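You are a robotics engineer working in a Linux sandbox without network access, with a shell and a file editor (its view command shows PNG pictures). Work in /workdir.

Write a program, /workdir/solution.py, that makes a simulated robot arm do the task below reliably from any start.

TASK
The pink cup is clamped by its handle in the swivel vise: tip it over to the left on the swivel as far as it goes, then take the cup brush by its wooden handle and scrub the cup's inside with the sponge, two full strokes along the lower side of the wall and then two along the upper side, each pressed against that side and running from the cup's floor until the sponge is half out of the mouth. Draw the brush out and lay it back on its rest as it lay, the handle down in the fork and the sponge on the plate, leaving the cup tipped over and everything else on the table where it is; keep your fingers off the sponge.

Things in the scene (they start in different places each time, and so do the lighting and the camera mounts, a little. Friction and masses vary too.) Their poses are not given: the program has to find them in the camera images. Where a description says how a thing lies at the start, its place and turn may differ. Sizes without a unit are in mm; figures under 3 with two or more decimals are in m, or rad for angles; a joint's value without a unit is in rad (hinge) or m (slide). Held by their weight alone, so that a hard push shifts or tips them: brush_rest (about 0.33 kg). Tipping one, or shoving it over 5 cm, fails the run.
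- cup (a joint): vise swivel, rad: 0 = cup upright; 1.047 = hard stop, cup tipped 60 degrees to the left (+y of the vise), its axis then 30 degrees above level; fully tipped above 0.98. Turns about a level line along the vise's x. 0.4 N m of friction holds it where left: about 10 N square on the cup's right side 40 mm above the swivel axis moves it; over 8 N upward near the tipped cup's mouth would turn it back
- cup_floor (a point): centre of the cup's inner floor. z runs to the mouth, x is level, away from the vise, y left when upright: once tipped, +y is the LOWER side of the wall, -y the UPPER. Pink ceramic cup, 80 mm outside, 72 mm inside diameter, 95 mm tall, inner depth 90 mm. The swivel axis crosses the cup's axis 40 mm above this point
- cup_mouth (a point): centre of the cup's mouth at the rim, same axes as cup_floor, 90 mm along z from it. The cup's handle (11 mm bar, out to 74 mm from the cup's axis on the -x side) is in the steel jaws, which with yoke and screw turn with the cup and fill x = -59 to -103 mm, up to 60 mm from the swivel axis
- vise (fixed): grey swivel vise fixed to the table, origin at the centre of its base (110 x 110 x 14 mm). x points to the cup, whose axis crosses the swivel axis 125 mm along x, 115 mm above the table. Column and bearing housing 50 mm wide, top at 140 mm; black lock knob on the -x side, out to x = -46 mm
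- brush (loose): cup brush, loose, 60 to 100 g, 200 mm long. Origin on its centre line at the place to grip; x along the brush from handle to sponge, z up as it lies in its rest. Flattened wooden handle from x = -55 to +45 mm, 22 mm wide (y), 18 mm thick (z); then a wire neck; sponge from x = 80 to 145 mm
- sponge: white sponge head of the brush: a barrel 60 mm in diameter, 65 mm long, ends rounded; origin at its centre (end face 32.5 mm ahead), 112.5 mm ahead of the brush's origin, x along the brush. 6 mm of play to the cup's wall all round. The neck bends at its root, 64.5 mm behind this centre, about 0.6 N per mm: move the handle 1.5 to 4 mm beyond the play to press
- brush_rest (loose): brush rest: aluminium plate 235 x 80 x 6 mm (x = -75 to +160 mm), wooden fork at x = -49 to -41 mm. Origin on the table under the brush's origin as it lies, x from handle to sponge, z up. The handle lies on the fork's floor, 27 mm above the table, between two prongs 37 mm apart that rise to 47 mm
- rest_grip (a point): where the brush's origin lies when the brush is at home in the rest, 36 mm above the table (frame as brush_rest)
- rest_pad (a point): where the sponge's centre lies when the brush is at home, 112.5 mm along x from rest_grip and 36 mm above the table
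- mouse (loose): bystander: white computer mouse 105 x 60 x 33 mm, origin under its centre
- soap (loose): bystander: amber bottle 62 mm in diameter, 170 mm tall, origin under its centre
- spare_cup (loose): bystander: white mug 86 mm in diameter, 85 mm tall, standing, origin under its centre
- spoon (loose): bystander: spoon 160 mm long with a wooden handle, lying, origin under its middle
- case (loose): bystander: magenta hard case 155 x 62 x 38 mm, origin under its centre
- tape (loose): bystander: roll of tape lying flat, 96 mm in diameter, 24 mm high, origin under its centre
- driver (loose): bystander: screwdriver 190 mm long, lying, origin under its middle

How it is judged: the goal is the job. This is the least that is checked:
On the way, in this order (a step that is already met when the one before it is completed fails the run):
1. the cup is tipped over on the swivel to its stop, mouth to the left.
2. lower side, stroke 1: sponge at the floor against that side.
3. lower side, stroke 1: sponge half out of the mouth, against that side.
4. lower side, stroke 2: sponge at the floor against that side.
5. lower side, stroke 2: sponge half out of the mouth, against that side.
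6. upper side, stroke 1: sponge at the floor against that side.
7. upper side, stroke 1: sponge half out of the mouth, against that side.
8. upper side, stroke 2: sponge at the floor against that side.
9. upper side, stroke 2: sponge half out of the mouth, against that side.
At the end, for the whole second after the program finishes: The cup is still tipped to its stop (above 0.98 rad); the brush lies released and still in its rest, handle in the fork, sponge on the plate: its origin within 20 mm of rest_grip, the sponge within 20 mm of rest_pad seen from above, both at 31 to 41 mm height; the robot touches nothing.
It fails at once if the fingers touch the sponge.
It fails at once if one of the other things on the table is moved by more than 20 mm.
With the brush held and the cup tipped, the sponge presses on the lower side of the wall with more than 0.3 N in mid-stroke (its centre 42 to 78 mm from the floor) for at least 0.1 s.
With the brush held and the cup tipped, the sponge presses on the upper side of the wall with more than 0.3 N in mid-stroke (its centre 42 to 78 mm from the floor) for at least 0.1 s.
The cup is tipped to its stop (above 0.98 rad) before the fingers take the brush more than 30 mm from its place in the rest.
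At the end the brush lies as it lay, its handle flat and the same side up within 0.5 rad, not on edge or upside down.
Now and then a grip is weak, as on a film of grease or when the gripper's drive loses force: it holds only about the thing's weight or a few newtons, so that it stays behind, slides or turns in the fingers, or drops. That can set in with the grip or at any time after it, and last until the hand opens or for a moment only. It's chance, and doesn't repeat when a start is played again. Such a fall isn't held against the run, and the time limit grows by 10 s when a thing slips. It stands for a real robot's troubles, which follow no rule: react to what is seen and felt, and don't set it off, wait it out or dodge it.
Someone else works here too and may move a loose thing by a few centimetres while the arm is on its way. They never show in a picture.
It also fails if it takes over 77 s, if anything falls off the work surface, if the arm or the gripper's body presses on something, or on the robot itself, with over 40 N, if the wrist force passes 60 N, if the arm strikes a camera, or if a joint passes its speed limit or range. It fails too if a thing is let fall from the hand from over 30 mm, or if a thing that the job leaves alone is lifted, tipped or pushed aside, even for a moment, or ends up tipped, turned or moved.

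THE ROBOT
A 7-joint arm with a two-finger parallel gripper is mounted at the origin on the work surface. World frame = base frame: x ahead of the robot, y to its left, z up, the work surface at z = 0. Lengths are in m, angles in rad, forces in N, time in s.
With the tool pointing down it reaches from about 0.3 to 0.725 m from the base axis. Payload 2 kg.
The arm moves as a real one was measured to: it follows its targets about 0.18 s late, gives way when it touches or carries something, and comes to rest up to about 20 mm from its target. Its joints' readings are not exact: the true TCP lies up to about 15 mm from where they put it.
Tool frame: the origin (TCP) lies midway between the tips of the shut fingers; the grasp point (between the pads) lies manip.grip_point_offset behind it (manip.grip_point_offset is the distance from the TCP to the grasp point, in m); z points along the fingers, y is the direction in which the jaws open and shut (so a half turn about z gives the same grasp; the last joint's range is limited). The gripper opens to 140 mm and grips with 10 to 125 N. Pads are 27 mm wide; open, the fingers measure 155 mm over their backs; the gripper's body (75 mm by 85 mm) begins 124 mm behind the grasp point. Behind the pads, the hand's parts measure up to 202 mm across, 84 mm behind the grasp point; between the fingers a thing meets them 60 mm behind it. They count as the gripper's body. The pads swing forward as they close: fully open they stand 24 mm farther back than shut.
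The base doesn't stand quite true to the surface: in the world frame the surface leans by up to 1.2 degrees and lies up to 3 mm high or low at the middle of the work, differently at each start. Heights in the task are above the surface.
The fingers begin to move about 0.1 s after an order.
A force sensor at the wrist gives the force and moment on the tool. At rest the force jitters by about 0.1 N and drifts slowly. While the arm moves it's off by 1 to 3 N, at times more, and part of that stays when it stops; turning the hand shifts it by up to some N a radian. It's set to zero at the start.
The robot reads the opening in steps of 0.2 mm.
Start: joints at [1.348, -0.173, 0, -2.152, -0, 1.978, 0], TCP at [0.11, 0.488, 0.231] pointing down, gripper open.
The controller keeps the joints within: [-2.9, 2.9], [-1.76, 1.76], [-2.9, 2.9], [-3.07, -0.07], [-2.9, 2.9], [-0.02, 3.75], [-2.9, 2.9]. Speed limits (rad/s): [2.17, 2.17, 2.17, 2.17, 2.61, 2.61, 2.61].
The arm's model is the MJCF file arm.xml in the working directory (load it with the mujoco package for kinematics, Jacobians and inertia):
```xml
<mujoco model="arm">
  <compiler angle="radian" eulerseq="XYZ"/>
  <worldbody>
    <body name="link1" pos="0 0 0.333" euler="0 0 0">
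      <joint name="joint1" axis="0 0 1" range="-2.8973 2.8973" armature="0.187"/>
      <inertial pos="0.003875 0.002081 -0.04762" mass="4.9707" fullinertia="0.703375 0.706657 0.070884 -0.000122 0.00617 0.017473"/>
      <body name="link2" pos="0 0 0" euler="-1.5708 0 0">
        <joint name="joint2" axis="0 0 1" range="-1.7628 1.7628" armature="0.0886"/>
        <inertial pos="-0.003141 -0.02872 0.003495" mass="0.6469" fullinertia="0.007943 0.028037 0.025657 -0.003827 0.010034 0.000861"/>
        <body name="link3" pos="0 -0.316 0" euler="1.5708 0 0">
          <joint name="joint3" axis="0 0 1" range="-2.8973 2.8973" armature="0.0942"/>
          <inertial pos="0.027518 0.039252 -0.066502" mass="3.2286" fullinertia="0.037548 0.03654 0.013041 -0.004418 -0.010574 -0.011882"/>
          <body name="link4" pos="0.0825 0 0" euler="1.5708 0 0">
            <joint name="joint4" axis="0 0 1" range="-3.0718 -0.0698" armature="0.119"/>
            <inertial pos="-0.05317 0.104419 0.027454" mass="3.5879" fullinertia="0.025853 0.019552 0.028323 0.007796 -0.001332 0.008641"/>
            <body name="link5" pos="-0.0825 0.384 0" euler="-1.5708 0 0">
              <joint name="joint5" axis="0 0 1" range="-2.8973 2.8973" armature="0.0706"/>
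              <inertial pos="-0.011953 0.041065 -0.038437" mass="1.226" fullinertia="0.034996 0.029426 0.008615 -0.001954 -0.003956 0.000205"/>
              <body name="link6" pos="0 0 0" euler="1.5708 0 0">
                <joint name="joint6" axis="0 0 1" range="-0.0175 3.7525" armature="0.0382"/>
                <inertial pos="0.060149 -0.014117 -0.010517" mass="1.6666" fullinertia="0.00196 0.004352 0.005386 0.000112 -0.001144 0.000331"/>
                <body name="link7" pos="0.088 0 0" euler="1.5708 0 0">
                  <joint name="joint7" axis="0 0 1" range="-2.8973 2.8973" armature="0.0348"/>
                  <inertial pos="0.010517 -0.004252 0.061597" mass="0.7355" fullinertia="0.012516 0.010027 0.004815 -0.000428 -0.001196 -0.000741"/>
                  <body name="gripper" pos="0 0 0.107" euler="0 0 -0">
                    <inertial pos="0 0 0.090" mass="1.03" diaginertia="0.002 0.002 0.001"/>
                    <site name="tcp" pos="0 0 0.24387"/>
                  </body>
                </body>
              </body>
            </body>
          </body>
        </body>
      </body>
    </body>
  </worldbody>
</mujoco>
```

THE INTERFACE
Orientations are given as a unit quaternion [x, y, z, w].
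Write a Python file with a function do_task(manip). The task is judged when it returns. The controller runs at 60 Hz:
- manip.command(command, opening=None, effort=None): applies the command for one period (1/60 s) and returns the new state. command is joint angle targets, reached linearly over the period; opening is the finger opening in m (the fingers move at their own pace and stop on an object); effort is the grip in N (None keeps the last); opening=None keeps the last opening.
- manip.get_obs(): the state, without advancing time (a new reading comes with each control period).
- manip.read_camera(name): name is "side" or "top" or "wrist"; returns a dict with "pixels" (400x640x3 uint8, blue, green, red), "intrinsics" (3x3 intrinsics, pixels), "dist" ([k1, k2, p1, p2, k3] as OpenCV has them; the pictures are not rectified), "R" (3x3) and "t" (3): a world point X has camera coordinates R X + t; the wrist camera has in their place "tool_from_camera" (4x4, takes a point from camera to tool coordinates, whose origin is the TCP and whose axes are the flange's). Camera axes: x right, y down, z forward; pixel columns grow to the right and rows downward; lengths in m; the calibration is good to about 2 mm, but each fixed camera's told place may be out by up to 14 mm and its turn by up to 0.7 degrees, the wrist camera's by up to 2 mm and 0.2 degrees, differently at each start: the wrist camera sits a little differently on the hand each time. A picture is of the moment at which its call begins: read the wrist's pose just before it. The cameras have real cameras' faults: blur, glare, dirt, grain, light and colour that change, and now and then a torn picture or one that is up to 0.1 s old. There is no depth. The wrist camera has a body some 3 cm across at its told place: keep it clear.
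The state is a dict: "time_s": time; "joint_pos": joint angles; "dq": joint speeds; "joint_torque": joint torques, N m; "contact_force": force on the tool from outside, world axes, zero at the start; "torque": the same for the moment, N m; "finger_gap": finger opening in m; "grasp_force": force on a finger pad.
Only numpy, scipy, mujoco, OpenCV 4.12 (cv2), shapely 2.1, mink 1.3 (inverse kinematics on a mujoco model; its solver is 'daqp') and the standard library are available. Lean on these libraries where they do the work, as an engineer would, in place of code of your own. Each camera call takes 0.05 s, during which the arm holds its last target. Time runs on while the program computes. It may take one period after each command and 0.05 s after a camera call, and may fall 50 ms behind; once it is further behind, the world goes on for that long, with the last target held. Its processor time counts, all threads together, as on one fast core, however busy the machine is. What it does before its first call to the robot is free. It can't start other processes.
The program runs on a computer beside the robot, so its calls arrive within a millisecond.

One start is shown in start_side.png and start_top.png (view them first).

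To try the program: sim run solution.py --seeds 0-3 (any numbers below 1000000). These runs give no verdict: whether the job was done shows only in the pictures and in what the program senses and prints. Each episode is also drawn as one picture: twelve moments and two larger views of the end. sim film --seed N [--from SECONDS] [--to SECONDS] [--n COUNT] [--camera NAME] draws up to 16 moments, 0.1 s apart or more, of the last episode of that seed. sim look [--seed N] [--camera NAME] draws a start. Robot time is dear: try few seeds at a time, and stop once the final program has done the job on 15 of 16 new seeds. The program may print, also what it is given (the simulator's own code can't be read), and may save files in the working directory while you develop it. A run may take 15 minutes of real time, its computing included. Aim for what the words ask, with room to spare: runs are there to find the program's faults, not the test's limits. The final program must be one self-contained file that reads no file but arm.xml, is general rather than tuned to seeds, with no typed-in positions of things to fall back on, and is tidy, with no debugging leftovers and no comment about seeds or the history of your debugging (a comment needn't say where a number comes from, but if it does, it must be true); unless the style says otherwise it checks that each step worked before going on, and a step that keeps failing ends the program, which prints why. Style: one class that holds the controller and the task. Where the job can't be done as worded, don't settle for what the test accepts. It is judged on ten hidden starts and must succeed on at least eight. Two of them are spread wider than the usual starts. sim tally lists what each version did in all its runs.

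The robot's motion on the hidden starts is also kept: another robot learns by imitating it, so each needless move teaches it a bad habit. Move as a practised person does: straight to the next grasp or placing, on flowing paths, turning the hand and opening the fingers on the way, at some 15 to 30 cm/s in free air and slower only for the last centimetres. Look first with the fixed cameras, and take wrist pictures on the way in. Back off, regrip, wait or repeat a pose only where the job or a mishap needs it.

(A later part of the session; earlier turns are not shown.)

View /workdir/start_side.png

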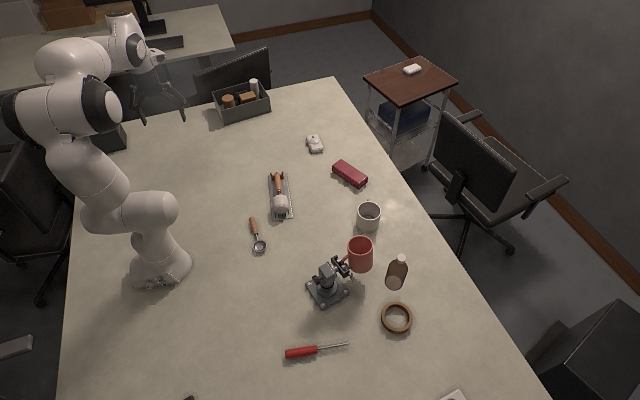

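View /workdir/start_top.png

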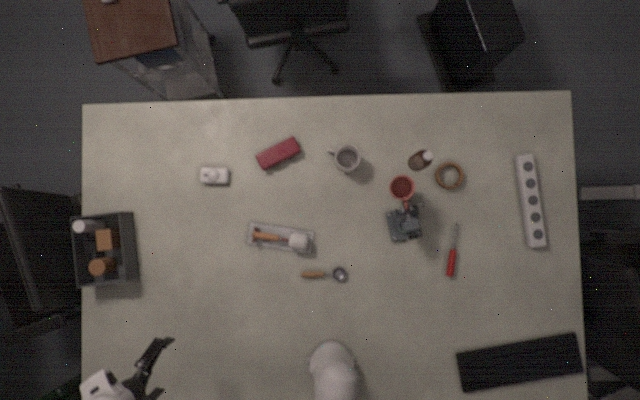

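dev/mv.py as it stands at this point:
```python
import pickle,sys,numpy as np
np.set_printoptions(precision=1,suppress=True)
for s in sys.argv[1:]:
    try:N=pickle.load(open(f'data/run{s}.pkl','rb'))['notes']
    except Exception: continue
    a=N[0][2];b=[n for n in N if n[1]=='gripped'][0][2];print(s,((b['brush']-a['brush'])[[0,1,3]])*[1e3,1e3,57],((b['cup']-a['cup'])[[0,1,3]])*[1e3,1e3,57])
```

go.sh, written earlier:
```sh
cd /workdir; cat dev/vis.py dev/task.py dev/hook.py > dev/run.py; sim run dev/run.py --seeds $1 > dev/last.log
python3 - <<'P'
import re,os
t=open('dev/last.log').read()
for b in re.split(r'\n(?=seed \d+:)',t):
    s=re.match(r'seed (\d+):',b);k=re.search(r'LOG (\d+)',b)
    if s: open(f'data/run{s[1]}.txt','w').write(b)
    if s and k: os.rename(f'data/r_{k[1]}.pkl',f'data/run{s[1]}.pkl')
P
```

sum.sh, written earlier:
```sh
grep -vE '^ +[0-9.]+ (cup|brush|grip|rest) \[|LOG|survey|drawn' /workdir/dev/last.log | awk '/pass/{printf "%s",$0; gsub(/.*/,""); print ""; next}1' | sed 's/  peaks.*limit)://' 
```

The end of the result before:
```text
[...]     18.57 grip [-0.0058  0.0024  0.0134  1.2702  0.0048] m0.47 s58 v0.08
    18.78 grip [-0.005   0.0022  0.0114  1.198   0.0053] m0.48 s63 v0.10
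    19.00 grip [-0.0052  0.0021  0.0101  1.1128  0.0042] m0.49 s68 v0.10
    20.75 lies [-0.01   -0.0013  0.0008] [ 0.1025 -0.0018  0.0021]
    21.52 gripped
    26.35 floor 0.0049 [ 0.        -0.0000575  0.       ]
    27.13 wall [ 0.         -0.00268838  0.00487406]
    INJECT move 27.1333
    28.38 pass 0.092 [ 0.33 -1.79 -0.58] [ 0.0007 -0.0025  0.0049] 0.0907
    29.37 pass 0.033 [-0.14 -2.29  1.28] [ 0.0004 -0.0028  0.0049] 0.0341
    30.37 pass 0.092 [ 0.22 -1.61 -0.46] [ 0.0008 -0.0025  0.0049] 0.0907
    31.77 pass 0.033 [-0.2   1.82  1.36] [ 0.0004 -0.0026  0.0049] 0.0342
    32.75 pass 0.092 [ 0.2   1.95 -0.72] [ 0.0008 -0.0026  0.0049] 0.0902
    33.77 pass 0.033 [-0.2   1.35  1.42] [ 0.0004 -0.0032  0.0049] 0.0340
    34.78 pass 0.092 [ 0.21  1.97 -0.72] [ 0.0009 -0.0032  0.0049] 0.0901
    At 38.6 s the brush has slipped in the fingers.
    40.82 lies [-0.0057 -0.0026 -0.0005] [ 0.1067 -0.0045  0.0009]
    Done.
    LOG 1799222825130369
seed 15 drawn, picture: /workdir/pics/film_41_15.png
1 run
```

```bash
cd /workdir; grep -A2 '21.52 grip' data/run15.txt; sed -n '/34.78 pass/,$p' data/run15.txt | cut -c1-120; echo "{}" > dev/inj.txt; bash dev/go.sh 16-23; bash dev/sum.sh | grep -vE 'printed|push|stop$' | cut -c1-100 | awk '/pass/{printf "%s/%s ", $5,$6; next}1'; python3 dev/mv.py $(seq 14 23)
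```

```text
    21.52 grip [ 0.0009  0.0019  0.0147  0.534  -0.0004] m0.51 s83 v0.00
    21.52 gripped
    21.58 grip [ 0.0009  0.0019  0.0146  0.5339 -0.0004] m0.51 s82 v0.00
    21.80 grip [ 0.0007  0.002   0.013   0.5339 -0.0006] m0.51 s81 v0.04
    34.78 pass 0.092 [ 0.21  1.97 -0.72] [ 0.0009 -0.0032  0.0049] 0.0901
    35.00 grip [ 0.0005  0.0022  0.0118  0.5478 -0.0059] m0.62 s89 v0.02
    35.22 grip [ 0.0001  0.0021  0.0112  0.5153 -0.0035] m0.59 s90 v0.08
    35.43 grip [ 0.0001  0.0021  0.0111  0.5195 -0.0033] m0.56 s89 v0.12
    35.65 ahead [ 0.351   0.3102  0.0413 -1.437   0.      0.    ] m0.61 s51 v0.11
    35.87 grip [ 0.0001  0.002   0.0113  0.5189 -0.0027] m0.51 s81 v0.28
    36.08 ahead [ 0.3511  0.3101  0.0413 -1.4371  0.      0.    ] m0.61 s51 v0.27
    36.30 grip [ 0.0002  0.0022  0.0114  0.5188 -0.0055] m0.63 s99 v0.26
    36.52 ahead [ 0.3507  0.3106  0.0413 -1.4282  0.      0.    ] m0.62 s51 v0.27
    36.73 grip [ 0.      0.0021  0.0112  0.5169 -0.0052] m0.60 s95 v0.27
    36.95 ahead [ 0.3508  0.3105  0.0413 -1.4282  0.      0.    ] m0.59 s49 v0.27
    37.17 grip [-0.0001  0.0021  0.0112  0.5136 -0.004 ] m0.63 s99 v0.27
    37.38 ahead [ 0.3503  0.3104  0.0413 -1.4253  0.      0.    ] m0.50 s39 v0.18
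    37.60 grip [ 0.      0.0021  0.011   0.5187 -0.0032] m0.64 s102 v0.13
    37.82 ahead [ 0.35    0.31    0.0413 -1.4236  0.      0.    ] m0.50 s35 v0.12
    38.03 grip [-0.0001  0.002   0.0098  0.5138 -0.0021] m0.55 s87 v0.10
    38.25 grip [-0.      0.002   0.0098  0.5175 -0.002 ] m0.54 s85 v0.05
    38.47 grip [-0.      0.002   0.0097  0.5195 -0.0017] m0.54 s84 v0.05
    38.53 grip [-0.      0.002   0.0095  0.5199 -0.0011] m0.54 s85 v0.05
    38.60 grip [-0.0001  0.0019  0.0094  0.5193 -0.001 ] m0.55 s86 v0.05
    At 38.6 s the brush has slipped in the fingers.
    38.68 grip [-0.0001  0.0019  0.0094  0.5205 -0.0019] m0.56 s88 v0.05
    38.90 grip [-0.      0.0019  0.0094  0.5197 -0.0015] m0.57 s89 v0.04
    39.12 grip [-0.0001  0.0019  0.0096  0.5169 -0.0006] m0.56 s87 v0.00
    39.33 grip [-0.0001  0.0019  0.0095  0.5171 -0.0005] m0.55 s87 v0.03
    39.55 grip [-0.0001  0.002   0.0094  0.5185 -0.0021] m0.56 s88 v0.02
    39.88 brush [ 0.3652  0.3191  0.0374 -1.4271 -0.0072  0.    ] m0.63 s120 v0.00
    39.88 rest [ 0.3688  0.3162  0.0356 -1.4212  0.      0.    ] m0.57 s81 v0.00
    40.10 brush [ 0.3648  0.3208  0.0403 -1.4305 -0.006   0.    ] m0.62 s119 v0.06
    40.10 rest [ 0.3692  0.3162  0.0359 -1.4243  0.      0.    ] m0.56 s84 v0.06
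    40.32 brush [ 0.3653  0.3212  0.041  -1.4291 -0.0023  0.    ] m0.58 s108 v0.16
    40.32 rest [ 0.3699  0.3161  0.0363 -1.4247  0.      0.    ] m0.55 s85 v0.16
    40.53 brush [ 0.3657  0.3213  0.0444 -1.4328 -0.019   0.    ] m0.60 s102 v0.11
    40.53 rest [ 0.3688  0.316   0.0407 -1.415   0.      0.    ] m0.54 s82 v0.11
    40.75 brush [ 0.3664  0.3216  0.041  -1.4323 -0.0163  0.    ] m0.64 s104 v0.01
    40.75 rest [ 0.3694  0.3161  0.0364 -1.4125  0.      0.    ] m0.59 s85 v0.01
    40.82 lies [-0.0057 -0.0026 -0.0005] [ 0.1067 -0.0045  0.0009]
    Done.
    LOG 1799222825130369
seed 15 drawn, picture: /workdir/pics/film_41_15.png
1 run
seed 16: ran (31.37 s, 0.26 s of it while the program computed)
 {'wrist_N': 24.77, 'joint_speed': 0.62}
    12.26 gripped
    16.68 floor 0.0024 [0. 0. 0.]
    17.74 wall [ 0.         -0.00032985  0.00236452]
-1.96/-0.22] -1.71/0.76] -1.77/-0.35] 2.21/1.24] 0.02/2.21 1.94/1.16] 2.23/-0.97]     29.96 lies [-0.0048 -0.001  -0.0033] [ 0.1076 -0.0011  0.0011]
    Done.
seed 17: ran (30.96 s, 0.19 s of it while the program computed)
 {'wrist_N': 26.7, 'joint_speed': 0.38}
    12.16 gripped
    16.32 floor 0.0031 [0. 0. 0.]
    17.24 wall [ 0.         -0.00148709  0.00307709]
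-1.86/-1.27] -2.38/1.16] 0.05/-1.65 1.94/1.1 2.04/-0.96] 2.22/0.66] 2.03/-1.02]     29.54 lies [-0.005  -0.0007 -0.0009] [ 0.1075 -0.0006  0.0005]
    Done.
seed 18: ran (31.32 s, 0.28 s of it while the program computed)
 {'wrist_N': 22.2, 'joint_speed': 0.65}
    11.87 gripped
    16.45 floor 0.0032 [0. 0. 0.]
    17.35 wall [ 0.         -0.0022941   0.00318433]
0.03/-2.43 -2.26/0.76] 0.2/-1.89 2.18/0.73] 0.07/2.11 1.56/1.27] 0.05/1.93     29.90 lies [-0.0072 -0.0005 -0.0027] [ 0.1053 -0.0004 -0.0008]
    Done.
seed 19: ran (29.23 s, 0.27 s of it while the program computed)
 {'wrist_N': 24.73, 'joint_speed': 0.37}
    10.94 gripped
    14.88 floor 0.0039 [0. 0. 0.]
    15.66 wall [ 0.         -0.00212652  0.00386757]
-2.01/-0.82] -2.02/0.53] -2.1/-0.83] 1.88/0.87] 0.05/1.89 1.9/0.84] 0.05/1.57     27.79 lies [-0.0039 -0.0002 -0.0033] [ 0.1085 -0.001   0.0008]
    Done.
seed 20: ran (33.17 s, 0.33 s of it while the program computed)
 {'wrist_N': 20.41, 'joint_speed': 0.55}
    11.88 gripped
    At 12.1 s the grip has lost its force.
    13.44 lies [-0.007   0.0008  0.0002] [0.1054 0.     0.0038]
    14.26 gripped
    18.59 floor 0.0040 [0. 0. 0.]
    19.38 wall [ 0.         -0.00435475  0.00400829]
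0.38/-1.45 0.15/-2.16 0.28/-1.93 2.2/0.79] 0.03/2.37 2.14/0.73] 0.02/2.18     31.74 lies [-0.006  -0.0003 -0.0027] [ 0.1064 -0.0008  0.0016]
    Done.
seed 21: ran (31.42 s, 0.26 s of it while the program computed)
 {'wrist_N': 22.91, 'joint_speed': 0.45}
    12.23 gripped
    16.58 floor 0.0018 [ 0.         -0.00000114  0.        ]
    17.67 wall [0.         0.00013649 0.0017569 ]
-1.96/-0.55] -1.81/0.74] 0./-1.38 2.52/0.66] 0.03/2.28 2.12/0.52] 0.02/1.61     30.00 lies [-0.0034 -0.0011 -0.0047] [ 0.109  -0.0006  0.0013]
    Done.
seed 22: ran (30.55 s, 0.32 s of it while the program computed)
 {'wrist_N': 22.51, 'joint_speed': 0.43}
    11.54 gripped
    15.79 floor 0.0025 [0.         0.00000939 0.        ]
    16.81 wall [ 0.         -0.00072218  0.00246694]
-1.52/-1.26] -2.29/1.17] -1.78/-1.03] 3.03/0.45] 2.2/-1.21] 1.98/0.51] 1.51/-0.79]     29.11 lies [-0.0054 -0.0013 -0.0033] [ 0.107  -0.0018  0.0014]
    Done.
seed 23: ran (30.4 s, 0.27 s of it while the program computed)
 {'wrist_N': 21.34, 'joint_speed': 0.61}
    11.44 gripped
    15.76 floor 0.0029 [0. 0. 0.]
    16.76 wall [ 0.         -0.00100199  0.00292564]
-1.91/-0.96] -2.16/1.07] -1.85/-0.84] 2.08/1.17] 0.06/2.34 2.28/0.97] 0.05/2.06     28.98 lies [-0.0052 -0.0021 -0.0023] [ 0.1073 -0.0021  0.002 ]
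    Done.
8 run
14 [16.5  3.9  1.2] [  7.  -14.4  -0.6]
15 [14.9 -0.5 -0.1] [ 12.6 -13.7  -0.2]
16 [14.   6.4 -1.5] [5.9 1.1 0.3]
17 [20.5 -1.8  1.1] [ 16.5 -15.2   0.6]
18 [ 10.3 -16.7  -0.7] [ -0.  -22.8   0.5]
19 [ 3.9 -7.4  2.1] [ -2.8 -16.3   0.2]
20 [13.3  8.7 -0.1] [0.6 2.  0.8]
21 [11.1  1.   1.8] [  4.  -12.1   0.5]
22 [16.4 -2.8  2. ] [ 12.3 -14.1  -0.5]
23 [20.   4.8 -0.7] [13.6 -4.1  0.1]
```

```bash
cd /workdir && wc -l dev/vis.py dev/task.py dev/hook.py && cat dev/vis.py
```

```bash
cd /workdir && sed -n 1,420p dev/task.py
```

```bash
cd /workdir && sed -n '421,$p' dev/task.py; cat dev/go.sh dev/hook.py
```

```text
  383 dev/vis.py
  785 dev/task.py
   43 dev/hook.py
 1211 total
"""Tip the cup over on its swivel, scrub it with the cup brush and lay the brush back.

The fixed cameras give rough places. The wrist camera refines them on the way in, by fitting
the outlines of simple models to the picture's edges, and watches the brush in the fingers.
The swivel's stop and the cup's floor and walls are found by feel.
"""
from collections import deque
from functools import lru_cache
from types import SimpleNamespace

import cv2
import mink
import mujoco
import numpy as np
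from scipy.spatial import ConvexHull
from scipy.spatial.transform import Rotation

# ---------------------------------------------------------------- geometry
# A pose is [x, y, z, yaw, pitch, roll], a frame is its 4 x 4 matrix.


def frame(pose):
    T = np.eye(4)
    T[:3, :3] = Rotation.from_euler("ZYX", pose[3:6]).as_matrix()
    T[:3, 3] = pose[:3]
    return T


def pose_of(T):
    return np.r_[T[:3, 3], Rotation.from_matrix(T[:3, :3]).as_euler("ZYX")]


def shift(x, y, z):
    T = np.eye(4)
    T[:3, 3] = x, y, z
    return T


def apply(T, points):
    return points @ T[:3, :3].T + T[:3, 3]


def wrap(angle):
    return (angle + np.pi) % (2 * np.pi) - np.pi


def ramp(value, zero, one):
    return np.clip((value - zero) / (one - zero), 0, 1)


def cup_frame(pose):
    """The cup's frame, from the vise's pose followed by the swivel's angle."""
    return frame(pose) @ frame([0, 0, 0, 0, 0, -pose[6]])


def grip_frame(pose):
    """The brush's frame in the hand, from x, y, z, pitch and yaw, pitch first so that it may hang."""
    return frame([*pose[:3], 0, pose[3], 0]) @ frame([0, 0, 0, pose[4], 0, 0])


# ---------------------------------------------------------------- models
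# A model is a list of convex parts. Its sizes are written in mm.

SWIVEL_HEIGHT, REST_HEIGHT = 0.115, 0.036
RED, WOOD, GREY = range(3)                # the picture channels in which outlines show
CONTRAST = np.array([0.025, 0.03, 0.04])  # slope per pixel of a clear edge, by channel


def grid(xs, ys, zs):
    return np.array(np.meshgrid(xs, ys, zs), float).reshape(3, -1).T / 1000


def turned(profile, axis, sides, flat=1.0):
    """Points of a round body with a (station, radius) profile along the x or z axis."""
    a = np.arange(sides) * 2 * np.pi / sides
    points = np.vstack([np.c_[r * np.cos(a), flat * r * np.sin(a), np.full(sides, s)] for s, r in profile])
    return (points if axis == "z" else points[:, [2, 0, 1]]) / 1000


def part(points, channel=None, sign=1, solid=True):
    """sign is 1 if the part is above its surroundings in its channel, -1 if below, 0 if either.
    A part with no channel only hides others, and one that is not solid hides nothing."""
    faces = np.unique(ConvexHull(points).equations.round(6), axis=0) if solid else None
    return SimpleNamespace(points=points, channel=channel, sign=sign, faces=faces)


# The cup and the vise have their origin where the swivel's axis crosses the cup's.
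CUP = [part(turned([(-45, 40), (50, 40)], "z", 32), RED),                             # body
       part(turned([(50, 36)], "z", 32), GREY, -1, solid=False),                      # mouth
       part(grid([-90, -59], [-55, 35], [-22, 22])),                                  # jaws
       part(grid([-74, -41], [-6, 6], [-30, 35]))]                                    # handle
VISE = [part(grid([-180, -70], [-55, 55], [-115, -101]), GREY, -1),                   # base
        part(grid([-146, -104], [-25, 25], [-101, 25])),                              # column
        part(turned([(-171, 16.5), (-159, 16.5)], "x", 12), GREY, -1)]                # knob
HANDLE = [part(turned([(-55, 4), (-52, 8.5), (-46, 11), (38, 11), (43, 9), (45, 6)], "x", 12, 9 / 11), WOOD)]
DOT = [part(turned([(9, 3.5)], "z", 12) - [0.048, 0, 0], WOOD, -1, solid=False)]      # on the handle's end
HEAD = [part(turned([(53, 3), (79, 3)], "x", 8), RED),                                # neck
        part(turned([(80, 16), (83, 24), (88, 28.5), (94, 30), (131, 30), (137, 28.5), (142, 24), (145, 16)],
                    "x", 16), GREY, 0)]                                               # sponge
# The rest has its origin where the brush's lies.
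PLATE = [part(grid([-75, 160], [-40, 40], [-33, -30]), GREY, 0)]
SLOTS = [part(grid([77, 148], [y - 1.3, y + 1.3], [-30]), GREY, -1, solid=False) for y in 13.3 * np.arange(-2, 3)]
DRAIN = [part(grid([77, 112, 148], [-28, 28], [-30]), GREY, -1, solid=False)]         # the slots, from afar
FORK = [part(grid([-49, -41], [-25, 25], [-30, -9]), WOOD),
        *(part(np.vstack([grid([-49, -41], [18.5 * s, 25 * s], [-9]), grid([-49, -41], [22 * s, 27.5 * s], [11])]),
               WOOD) for s in (-1, 1))]
BRUSH, REST = HANDLE + HEAD, PLATE + FORK
CUP_IN_VISE = [(CUP, cup_frame), (VISE, frame)]

# Colour patterns for the first search: (kind, weight, points).
CUP_PATTERN = [("pink", 1, turned([(-35, 33), (45, 33)], "z", 12)),
               ("pink", -1, turned([(5, 62)], "z", 12)),
               ("dark", 1, grid([-170, -125, -80], [-45, 0, 45], [-101])),
               ("dark", 0.5, grid([-140, -110, -80], [0], [10])),
               ("dark", -0.5, grid([-170, -125, -80], [-72, 72], [-115]))]
HANDLE_PATTERN = [("wood", 1, grid(np.linspace(-45, 45, 10), [-5, 5], [3])),
                  ("wood", -1, np.vstack([grid([-25, 0, 25], [-24, 24], [0]), grid([-68, 68], [0], [0])]))]
NEARBY = grid(np.arange(-60, 61, 6), np.arange(-60, 61, 6), [0])


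@lru_cache
def finger_model(gap_mm):
    """Pads and links in the hand's frame."""
    y, back = gap_mm / 2, 24 * (gap_mm / 140) ** 2
    parts = []
    for s in (-1, 1):
        parts.append(part(grid([-15, 15], [s * y, s * (y + 10)], [back - 2, back + 70])))
        parts.append(part(np.vstack([grid([-21, 21], [s * (y + 1), s * (y + 36)], [back + 58]),
                                     grid([-21, 21], [s * (8 + y / 4), s * 72], [150])])))
    return parts


# ---------------------------------------------------------------- vision


@lru_cache
def rectifying_maps(intrinsics, distortion, size):
    K = np.reshape(intrinsics, (3, 3))
    return cv2.initUndistortRectifyMap(K, np.array(distortion), None, K, size, cv2.CV_16SC2)


def make_view(shot, tool):
    """A rectified picture, with its colours relative to the table's, and its projection."""
    K, size = np.array(shot["intrinsics"], float), shot["pixels"].shape[1::-1]
    pixels = cv2.remap(shot["pixels"], *rectifying_maps(tuple(K.ravel()), tuple(shot["dist"]), size),
                       cv2.INTER_LINEAR, borderMode=cv2.BORDER_REPLICATE)
    small = cv2.resize(pixels, (160, 100), interpolation=cv2.INTER_AREA)
    if "tool_from_camera" in shot:
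        T = np.linalg.inv(tool @ shot["tool_from_camera"])
        table = np.median(small[:70].reshape(-1, 3), axis=0)
    else:
        T = shift(*shot["t"])
        T[:3, :3] = shot["R"]
        table = cv2.resize(cv2.medianBlur(small, 21), size)
    relative = (cv2.GaussianBlur(pixels.astype(np.float32), (0, 0), 1.0) + 4) / (table.astype(np.float32) + 4)
    mix = np.array([[0, -1, 1], [-1, 0, 1], [0.25, 0.5, 0.25]], np.float32)
    return SimpleNamespace(image=cv2.transform(relative, mix), size=np.array(size), P=K @ T[:3],
                           eye=np.linalg.inv(T)[:3, 3], screens=[])


def seen_from(view, T):
    """The same view with the frame T as its world."""
    inverse = np.linalg.inv(T)
    return SimpleNamespace(image=view.image, size=view.size, P=view.P @ T, eye=apply(inverse, view.eye),
                           screens=[(model, inverse @ place) for model, place in view.screens])


def project(view, points):
    h = points @ view.P[:, :3].T + view.P[:, 3]
    return h[..., :2] / np.maximum(h[..., 2:], 1e-3)


def sample(view, uv):
    return cv2.remap(view.image, uv.astype(np.float32), None, cv2.INTER_LINEAR, borderMode=cv2.BORDER_REPLICATE)


def hidden(points, eye, faces):
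    """Which of the points have a convex body between them and the eye."""
    height = points @ faces[:, :3].T + faces[:, 3] + 0.0005
    slope = (eye - points) @ faces[:, :3].T
    cross = -height / np.where(np.abs(slope) < 1e-9, 1e-9, slope)
    enter = np.where(slope < 0, cross, 0).max(axis=1)
    leave = np.where(slope >= 0, cross, 1).min(axis=1)
    return np.maximum(enter, 0) < leave


def silhouette(view, piece, T, spacing):
    """Points round a part's outline, with their outward normals in the picture."""
    uv = project(view, apply(T, piece.points))
    hull = cv2.convexHull(uv.astype(np.float32), returnPoints=False).ravel()
    after = np.roll(hull, -1)
    step = uv[after] - uv[hull]
    length = np.linalg.norm(step, axis=1) + 1e-9
    ends = np.cumsum(length)
    at = np.linspace(0, ends[-1], int(np.clip(ends[-1] / spacing, 8, 120)), endpoint=False)
    if len(piece.points) == 4:        # a slot: its short ends must not be skipped
        at = np.r_[at[::2], np.repeat(ends - length / 2, 2)]
    k = np.searchsorted(ends, at)
    share = 1 - (ends[k] - at)[:, None] / length[k, None]
    points = piece.points[hull[k]] * (1 - share) + piece.points[after[k]] * share
    return points, step[k][:, ::-1] * [1, -1] / length[k, None]


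def outline(view, bodies, pose, spacing, screens):
    """The visible outline points of the bodies, which are (model, frame as a function of the pose) pairs."""
    placed = [(model, place(pose)) for model, place in bodies]
    rows = []
    for body, (model, T) in enumerate(placed):
        for piece in model:
            if piece.channel is not None:
                points, normals = silhouette(view, piece, T, spacing)
                labels = np.tile([body, piece.channel, piece.sign], (len(points), 1))
                rows.append(np.hstack([points, apply(T, points), normals, labels]))
    rows = np.vstack(rows)
    uv = project(view, rows[:, 3:6])
    rows = rows[np.all((uv > 4) & (uv < view.size - 5), axis=1)]
    for model, T in placed + screens:
        inverse = np.linalg.inv(T)
        for piece in model:
            if piece.faces is not None:
                rows = rows[~hidden(apply(inverse, rows[:, 3:6]), apply(inverse, view.eye), piece.faces)]
    return SimpleNamespace(local=rows[:, :3], world=rows[:, 3:6], normal=rows[:, 6:8], body=rows[:, 8],
                           channel=rows[:, 9].astype(int), sign=rows[:, 10])


def find_edges(view, line, uv, reach):
    """The offset along each normal to the best edge within reach pixels, and how clear it is (0 to 1)."""
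    steps, each = np.arange(-reach - 2, reach + 3), np.arange(len(uv))
    across = uv[:, None] + steps[:, None] * line.normal[:, None]
    along = line.normal[:, None, ::-1] * [1, -1]
    profile = (sample(view, across + along) + sample(view, across - along))[each, :, line.channel] / 2
    fall = (profile[:, :-2] - profile[:, 2:]) / 2 / CONTRAST[line.channel, None]
    fall = np.where(line.sign[:, None] == 0, np.abs(fall), line.sign[:, None] * fall)
    left, mid, right, steps = fall[:, :-2], fall[:, 1:-1], fall[:, 2:], steps[2:-2]
    merit = np.where((mid >= left) & (mid > right), np.sqrt(mid.clip(0)), 0) * np.exp(-0.5 * (steps / reach) ** 2)
    best = each, merit.argmax(axis=1)
    bend = np.minimum(left[best] - 2 * mid[best] + right[best], -1e-6)
    offset = steps[best[1]] + (0.5 * (left[best] - right[best]) / bend).clip(-0.5, 0.5)
    return offset, np.where(merit[best] > 0, np.tanh(mid[best]) ** 2, 0)


def fit(view, bodies, guess, slack, reaches, spacing=5):
    """Fit the bodies' outlines to the picture's edges. slack says how far each value of the guess may be out.
    Gives the pose, the number of outline points on an edge (support) and their share (match),
    which is cut down if the first body's own share is poor."""
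    guess, slack = np.array(guess, float), np.array(slack, float)
    pose, free = guess.copy(), np.flatnonzero(slack)
    prior = 4 / slack[free] ** 2
    nudged = [[place(guess + 1e-4 * d) for d in np.eye(len(guess))[free]] for _, place in bodies]
    rates = np.array([(np.array(moved) - place(guess)) / 1e-4 for moved, (_, place) in zip(nudged, bodies)])
    for reach in reaches:
        line = outline(view, bodies, pose, spacing, view.screens)
        if len(line.world) < 12:
            return SimpleNamespace(pose=guess, match=0.0, support=0.0)
        uv = project(view, line.world)
        offset, clear = find_edges(view, line, uv, reach)
        motion = np.einsum("nkij,nj->kni", rates[line.body.astype(int), :, :3], np.c_[line.local, np.ones(len(uv))])
        J = np.sum((project(view, line.world + 1e-4 * motion) - uv) * line.normal, axis=2).T / 1e-4
        step = np.zeros(len(free))
        for scale in np.geomspace(reach, max(0.7, reach / 6), 5):
            weight = clear / (1 + ((offset - J @ step) / scale) ** 2) ** 2
            step = np.linalg.solve(J.T * weight @ J + np.diag(prior),
                                   J.T @ (weight * offset) + prior * (guess - pose)[free])
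        pose[free] += step
    hits = clear * np.exp(-0.5 * (offset - J @ step) ** 2)
    own = hits[line.body == 0].sum() / max(1, np.sum(line.body == 0))
    return SimpleNamespace(pose=pose, match=min(hits.mean(), 1.3 * own), support=hits.sum(), uv=uv)


def scan(view, bodies, guesses, moves, spacing):
    """The guess, moved by one of the moves in the world, whose outline has the most contrast across it."""
    covered = np.zeros(view.image.shape[:2], np.uint8)
    for model, T in view.screens:
        for piece in model:
            corners = project(view, apply(T, piece.points)).clip(-2000, 2000).astype(np.int32)
            cv2.fillConvexPoly(covered, cv2.convexHull(corners), 1)
    covered = cv2.dilate(covered, np.ones((5, 5), np.uint8))
    best, winner = -np.inf, guesses[0]
    for guess in guesses:
        line = outline(view, bodies, guess, spacing, [])
        if len(line.world) < 12:
            continue
        centre = line.world.mean(axis=0)
        half = max(1.5, 1.4 / np.linalg.norm(centre - view.eye))
        uv = project(view, line.world) + (project(view, centre + moves) - project(view, centre))[:, None]
        across = sample(view, uv - half * line.normal) - sample(view, uv + half * line.normal)
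        fall = across[:, np.arange(len(line.world)), line.channel] / (4 * CONTRAST[line.channel])
        hits = np.tanh(np.where(line.sign == 0, np.abs(fall), line.sign * fall))
        hits *= 1 - cv2.remap(covered, uv.astype(np.float32), None, cv2.INTER_NEAREST, borderValue=1)
        score = hits @ np.where(line.channel == GREY, 1.0, 2.0)
        if score.max() > best:
            best, winner = score.max(), np.r_[guess[:3] + moves[score.argmax()], guess[3:]]
    return winner


def track(view, bodies, guess, slack, expected, guesses, moves=NEARBY, far=False):
    """Fit from the guess, and search round the other guesses too if the match is under the expected one."""
    reaches, spacing = ([4, 2], 3) if far else ([10, 4, 3], 5)
    found = fit(view, bodies, guess, slack, reaches, spacing)
    if found.match < expected:
        other = fit(view, bodies, scan(view, bodies, guesses, moves, 2 * spacing), slack, reaches, spacing)
        if other.match > found.match + 0.03:
            return other
    return found


def varied(pose, index, changes):
    return [pose + change * np.eye(len(pose))[index] for change in changes]


def likeness(view, kind, points):
    """How pink, wooden or dark (0 to 1) the picture is at a 2-D array of world points."""
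    red, wood, grey = np.moveaxis(sample(view, project(view, points)), -1, 0)
    if kind == "dark":
        return ramp(grey, 0.9, 0.55)
    red, yellow = red / (grey + 0.05), (wood - red) / (grey + 0.05)
    if kind == "pink":
        return ramp(red, 0.08, 0.22) * ramp(yellow / (np.abs(red) + 0.05), 0.7, 0.35) * ramp(yellow, -0.12, -0.04)
    return ramp(red, 0.02, 0.09) * ramp(yellow, 0.02, 0.08) * ramp(red, 0.6, 0.4)


def search(view, pattern, height, count):
    """The best few level poses of a colour pattern within the arm's reach."""
    x, y = np.meshgrid(np.arange(0.1, 0.85, 0.004), np.arange(-0.65, 0.65, 0.004))
    points = np.dstack([x, y, np.full_like(x, height)])
    density = cv2.GaussianBlur(likeness(view, pattern[0][0], points) * (np.hypot(x, y) < 0.85), (0, 0), 4)
    peaks = (density == cv2.dilate(density, np.ones((7, 7)))) & (density > 0.1)
    results = []
    for x, y, _ in points[peaks][np.argsort(-density[peaks])[:24]]:
        best = np.array([x, y, 0])
        for d, turns in ((0.012, np.arange(-np.pi, np.pi, 0.2)), (0.008, [-0.1, 0, 0.1]), (0.003, [-0.05, 0, 0.05])):
            trials = best + np.array(np.meshgrid([-d, 0, d], [-d, 0, d], turns)).reshape(3, -1).T
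            c, s = np.cos(trials[:, 2:]), np.sin(trials[:, 2:])
            score = sum(weight * likeness(view, kind, np.dstack(
                [trials[:, :1] + c * p[:, 0] - s * p[:, 1], trials[:, 1:2] + s * p[:, 0] + c * p[:, 1],
                 0 * c + height + p[:, 2]])).mean(axis=1) for kind, weight, p in pattern)
            best = trials[score.argmax()]
        if all(np.linalg.norm(best[:2] - other[:2]) > 0.02 for _, other in results):
            results.append((score.max(), np.array([*best[:2], height, wrap(best[2]), 0, 0])))
    return [pose for _, pose in sorted(results, key=lambda result: -result[0])[:count]]


def find_cup(view):
    """Candidates for the cup in its vise, in a fixed camera's picture."""
    guesses = [np.r_[pose, 0.1] for pose in search(view, CUP_PATTERN, SWIVEL_HEIGHT, 2)]
    guesses += varied(guesses[0], 3, (-0.3, -0.15, 0.15, 0.3)) if guesses else []
    return [fit(view, CUP_IN_VISE, guess, [0.02, 0.02, 0, 0.2, 0, 0, 0.15], [5, 3, 2], 3) for guess in guesses]


def find_brush(view, model, height, pitch):
    """Candidates for the brush, alone or with its rest, in a fixed camera's picture."""
    guesses = [pose_of(frame(handle) @ frame([0, 0, 0, turn, pitch, 0]) @ shift(0.005, 0, 0))
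               for handle in search(view, HANDLE_PATTERN, height, 4) for turn in (0, np.pi)]
    return [fit(view, [(model, frame)], guess, [0.01, 0.01, 0, 0.1, 0, 0], [4, 2], 3) for guess in guesses]


def agreed(candidates, least):
    """The best pose from the cameras' lists of candidates, averaged where they agree, or None."""
    groups = []
    for found in sum(candidates, []):
        alike = [[f for f in others if np.linalg.norm(f.pose[:2] - found.pose[:2]) < 0.055
                  and abs(wrap(f.pose[3] - found.pose[3])) < 0.3] for others in candidates]
        groups.append([max(group, key=lambda f: f.match) for group in alike if group])
    best = max(groups, key=lambda group: sum(f.match ** 2 for f in group), default=[])
    if sum(f.match ** 2 for f in best) < least ** 2:
        return None
    pose = np.mean([f.pose for f in best], axis=0)
    pose[3] = np.angle(sum(f.match * np.exp(1j * f.pose[3]) for f in best))
    return pose


def consensus(sightings):
    """The weighted median of the sightings' poses, the later ones counting more."""
    poses = np.array([s.pose for s in sightings])
    weights = np.array([s.weight for s in sightings]) * 0.75 ** np.arange(len(poses))[::-1]
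    order = poses.argsort(axis=0)
    shares = (weights[order].cumsum(axis=0) - weights[order] / 2) / weights.sum()
    return np.array([np.interp(0.5, shares[:, k], poses[order[:, k], k]) for k in range(poses.shape[1])])


def confirmed(sightings):
    """Whether the last two sightings agree."""
    return len(sightings) > 1 and np.linalg.norm(sightings[-1].pose[:2] - sightings[-2].pose[:2]) < 0.004
```

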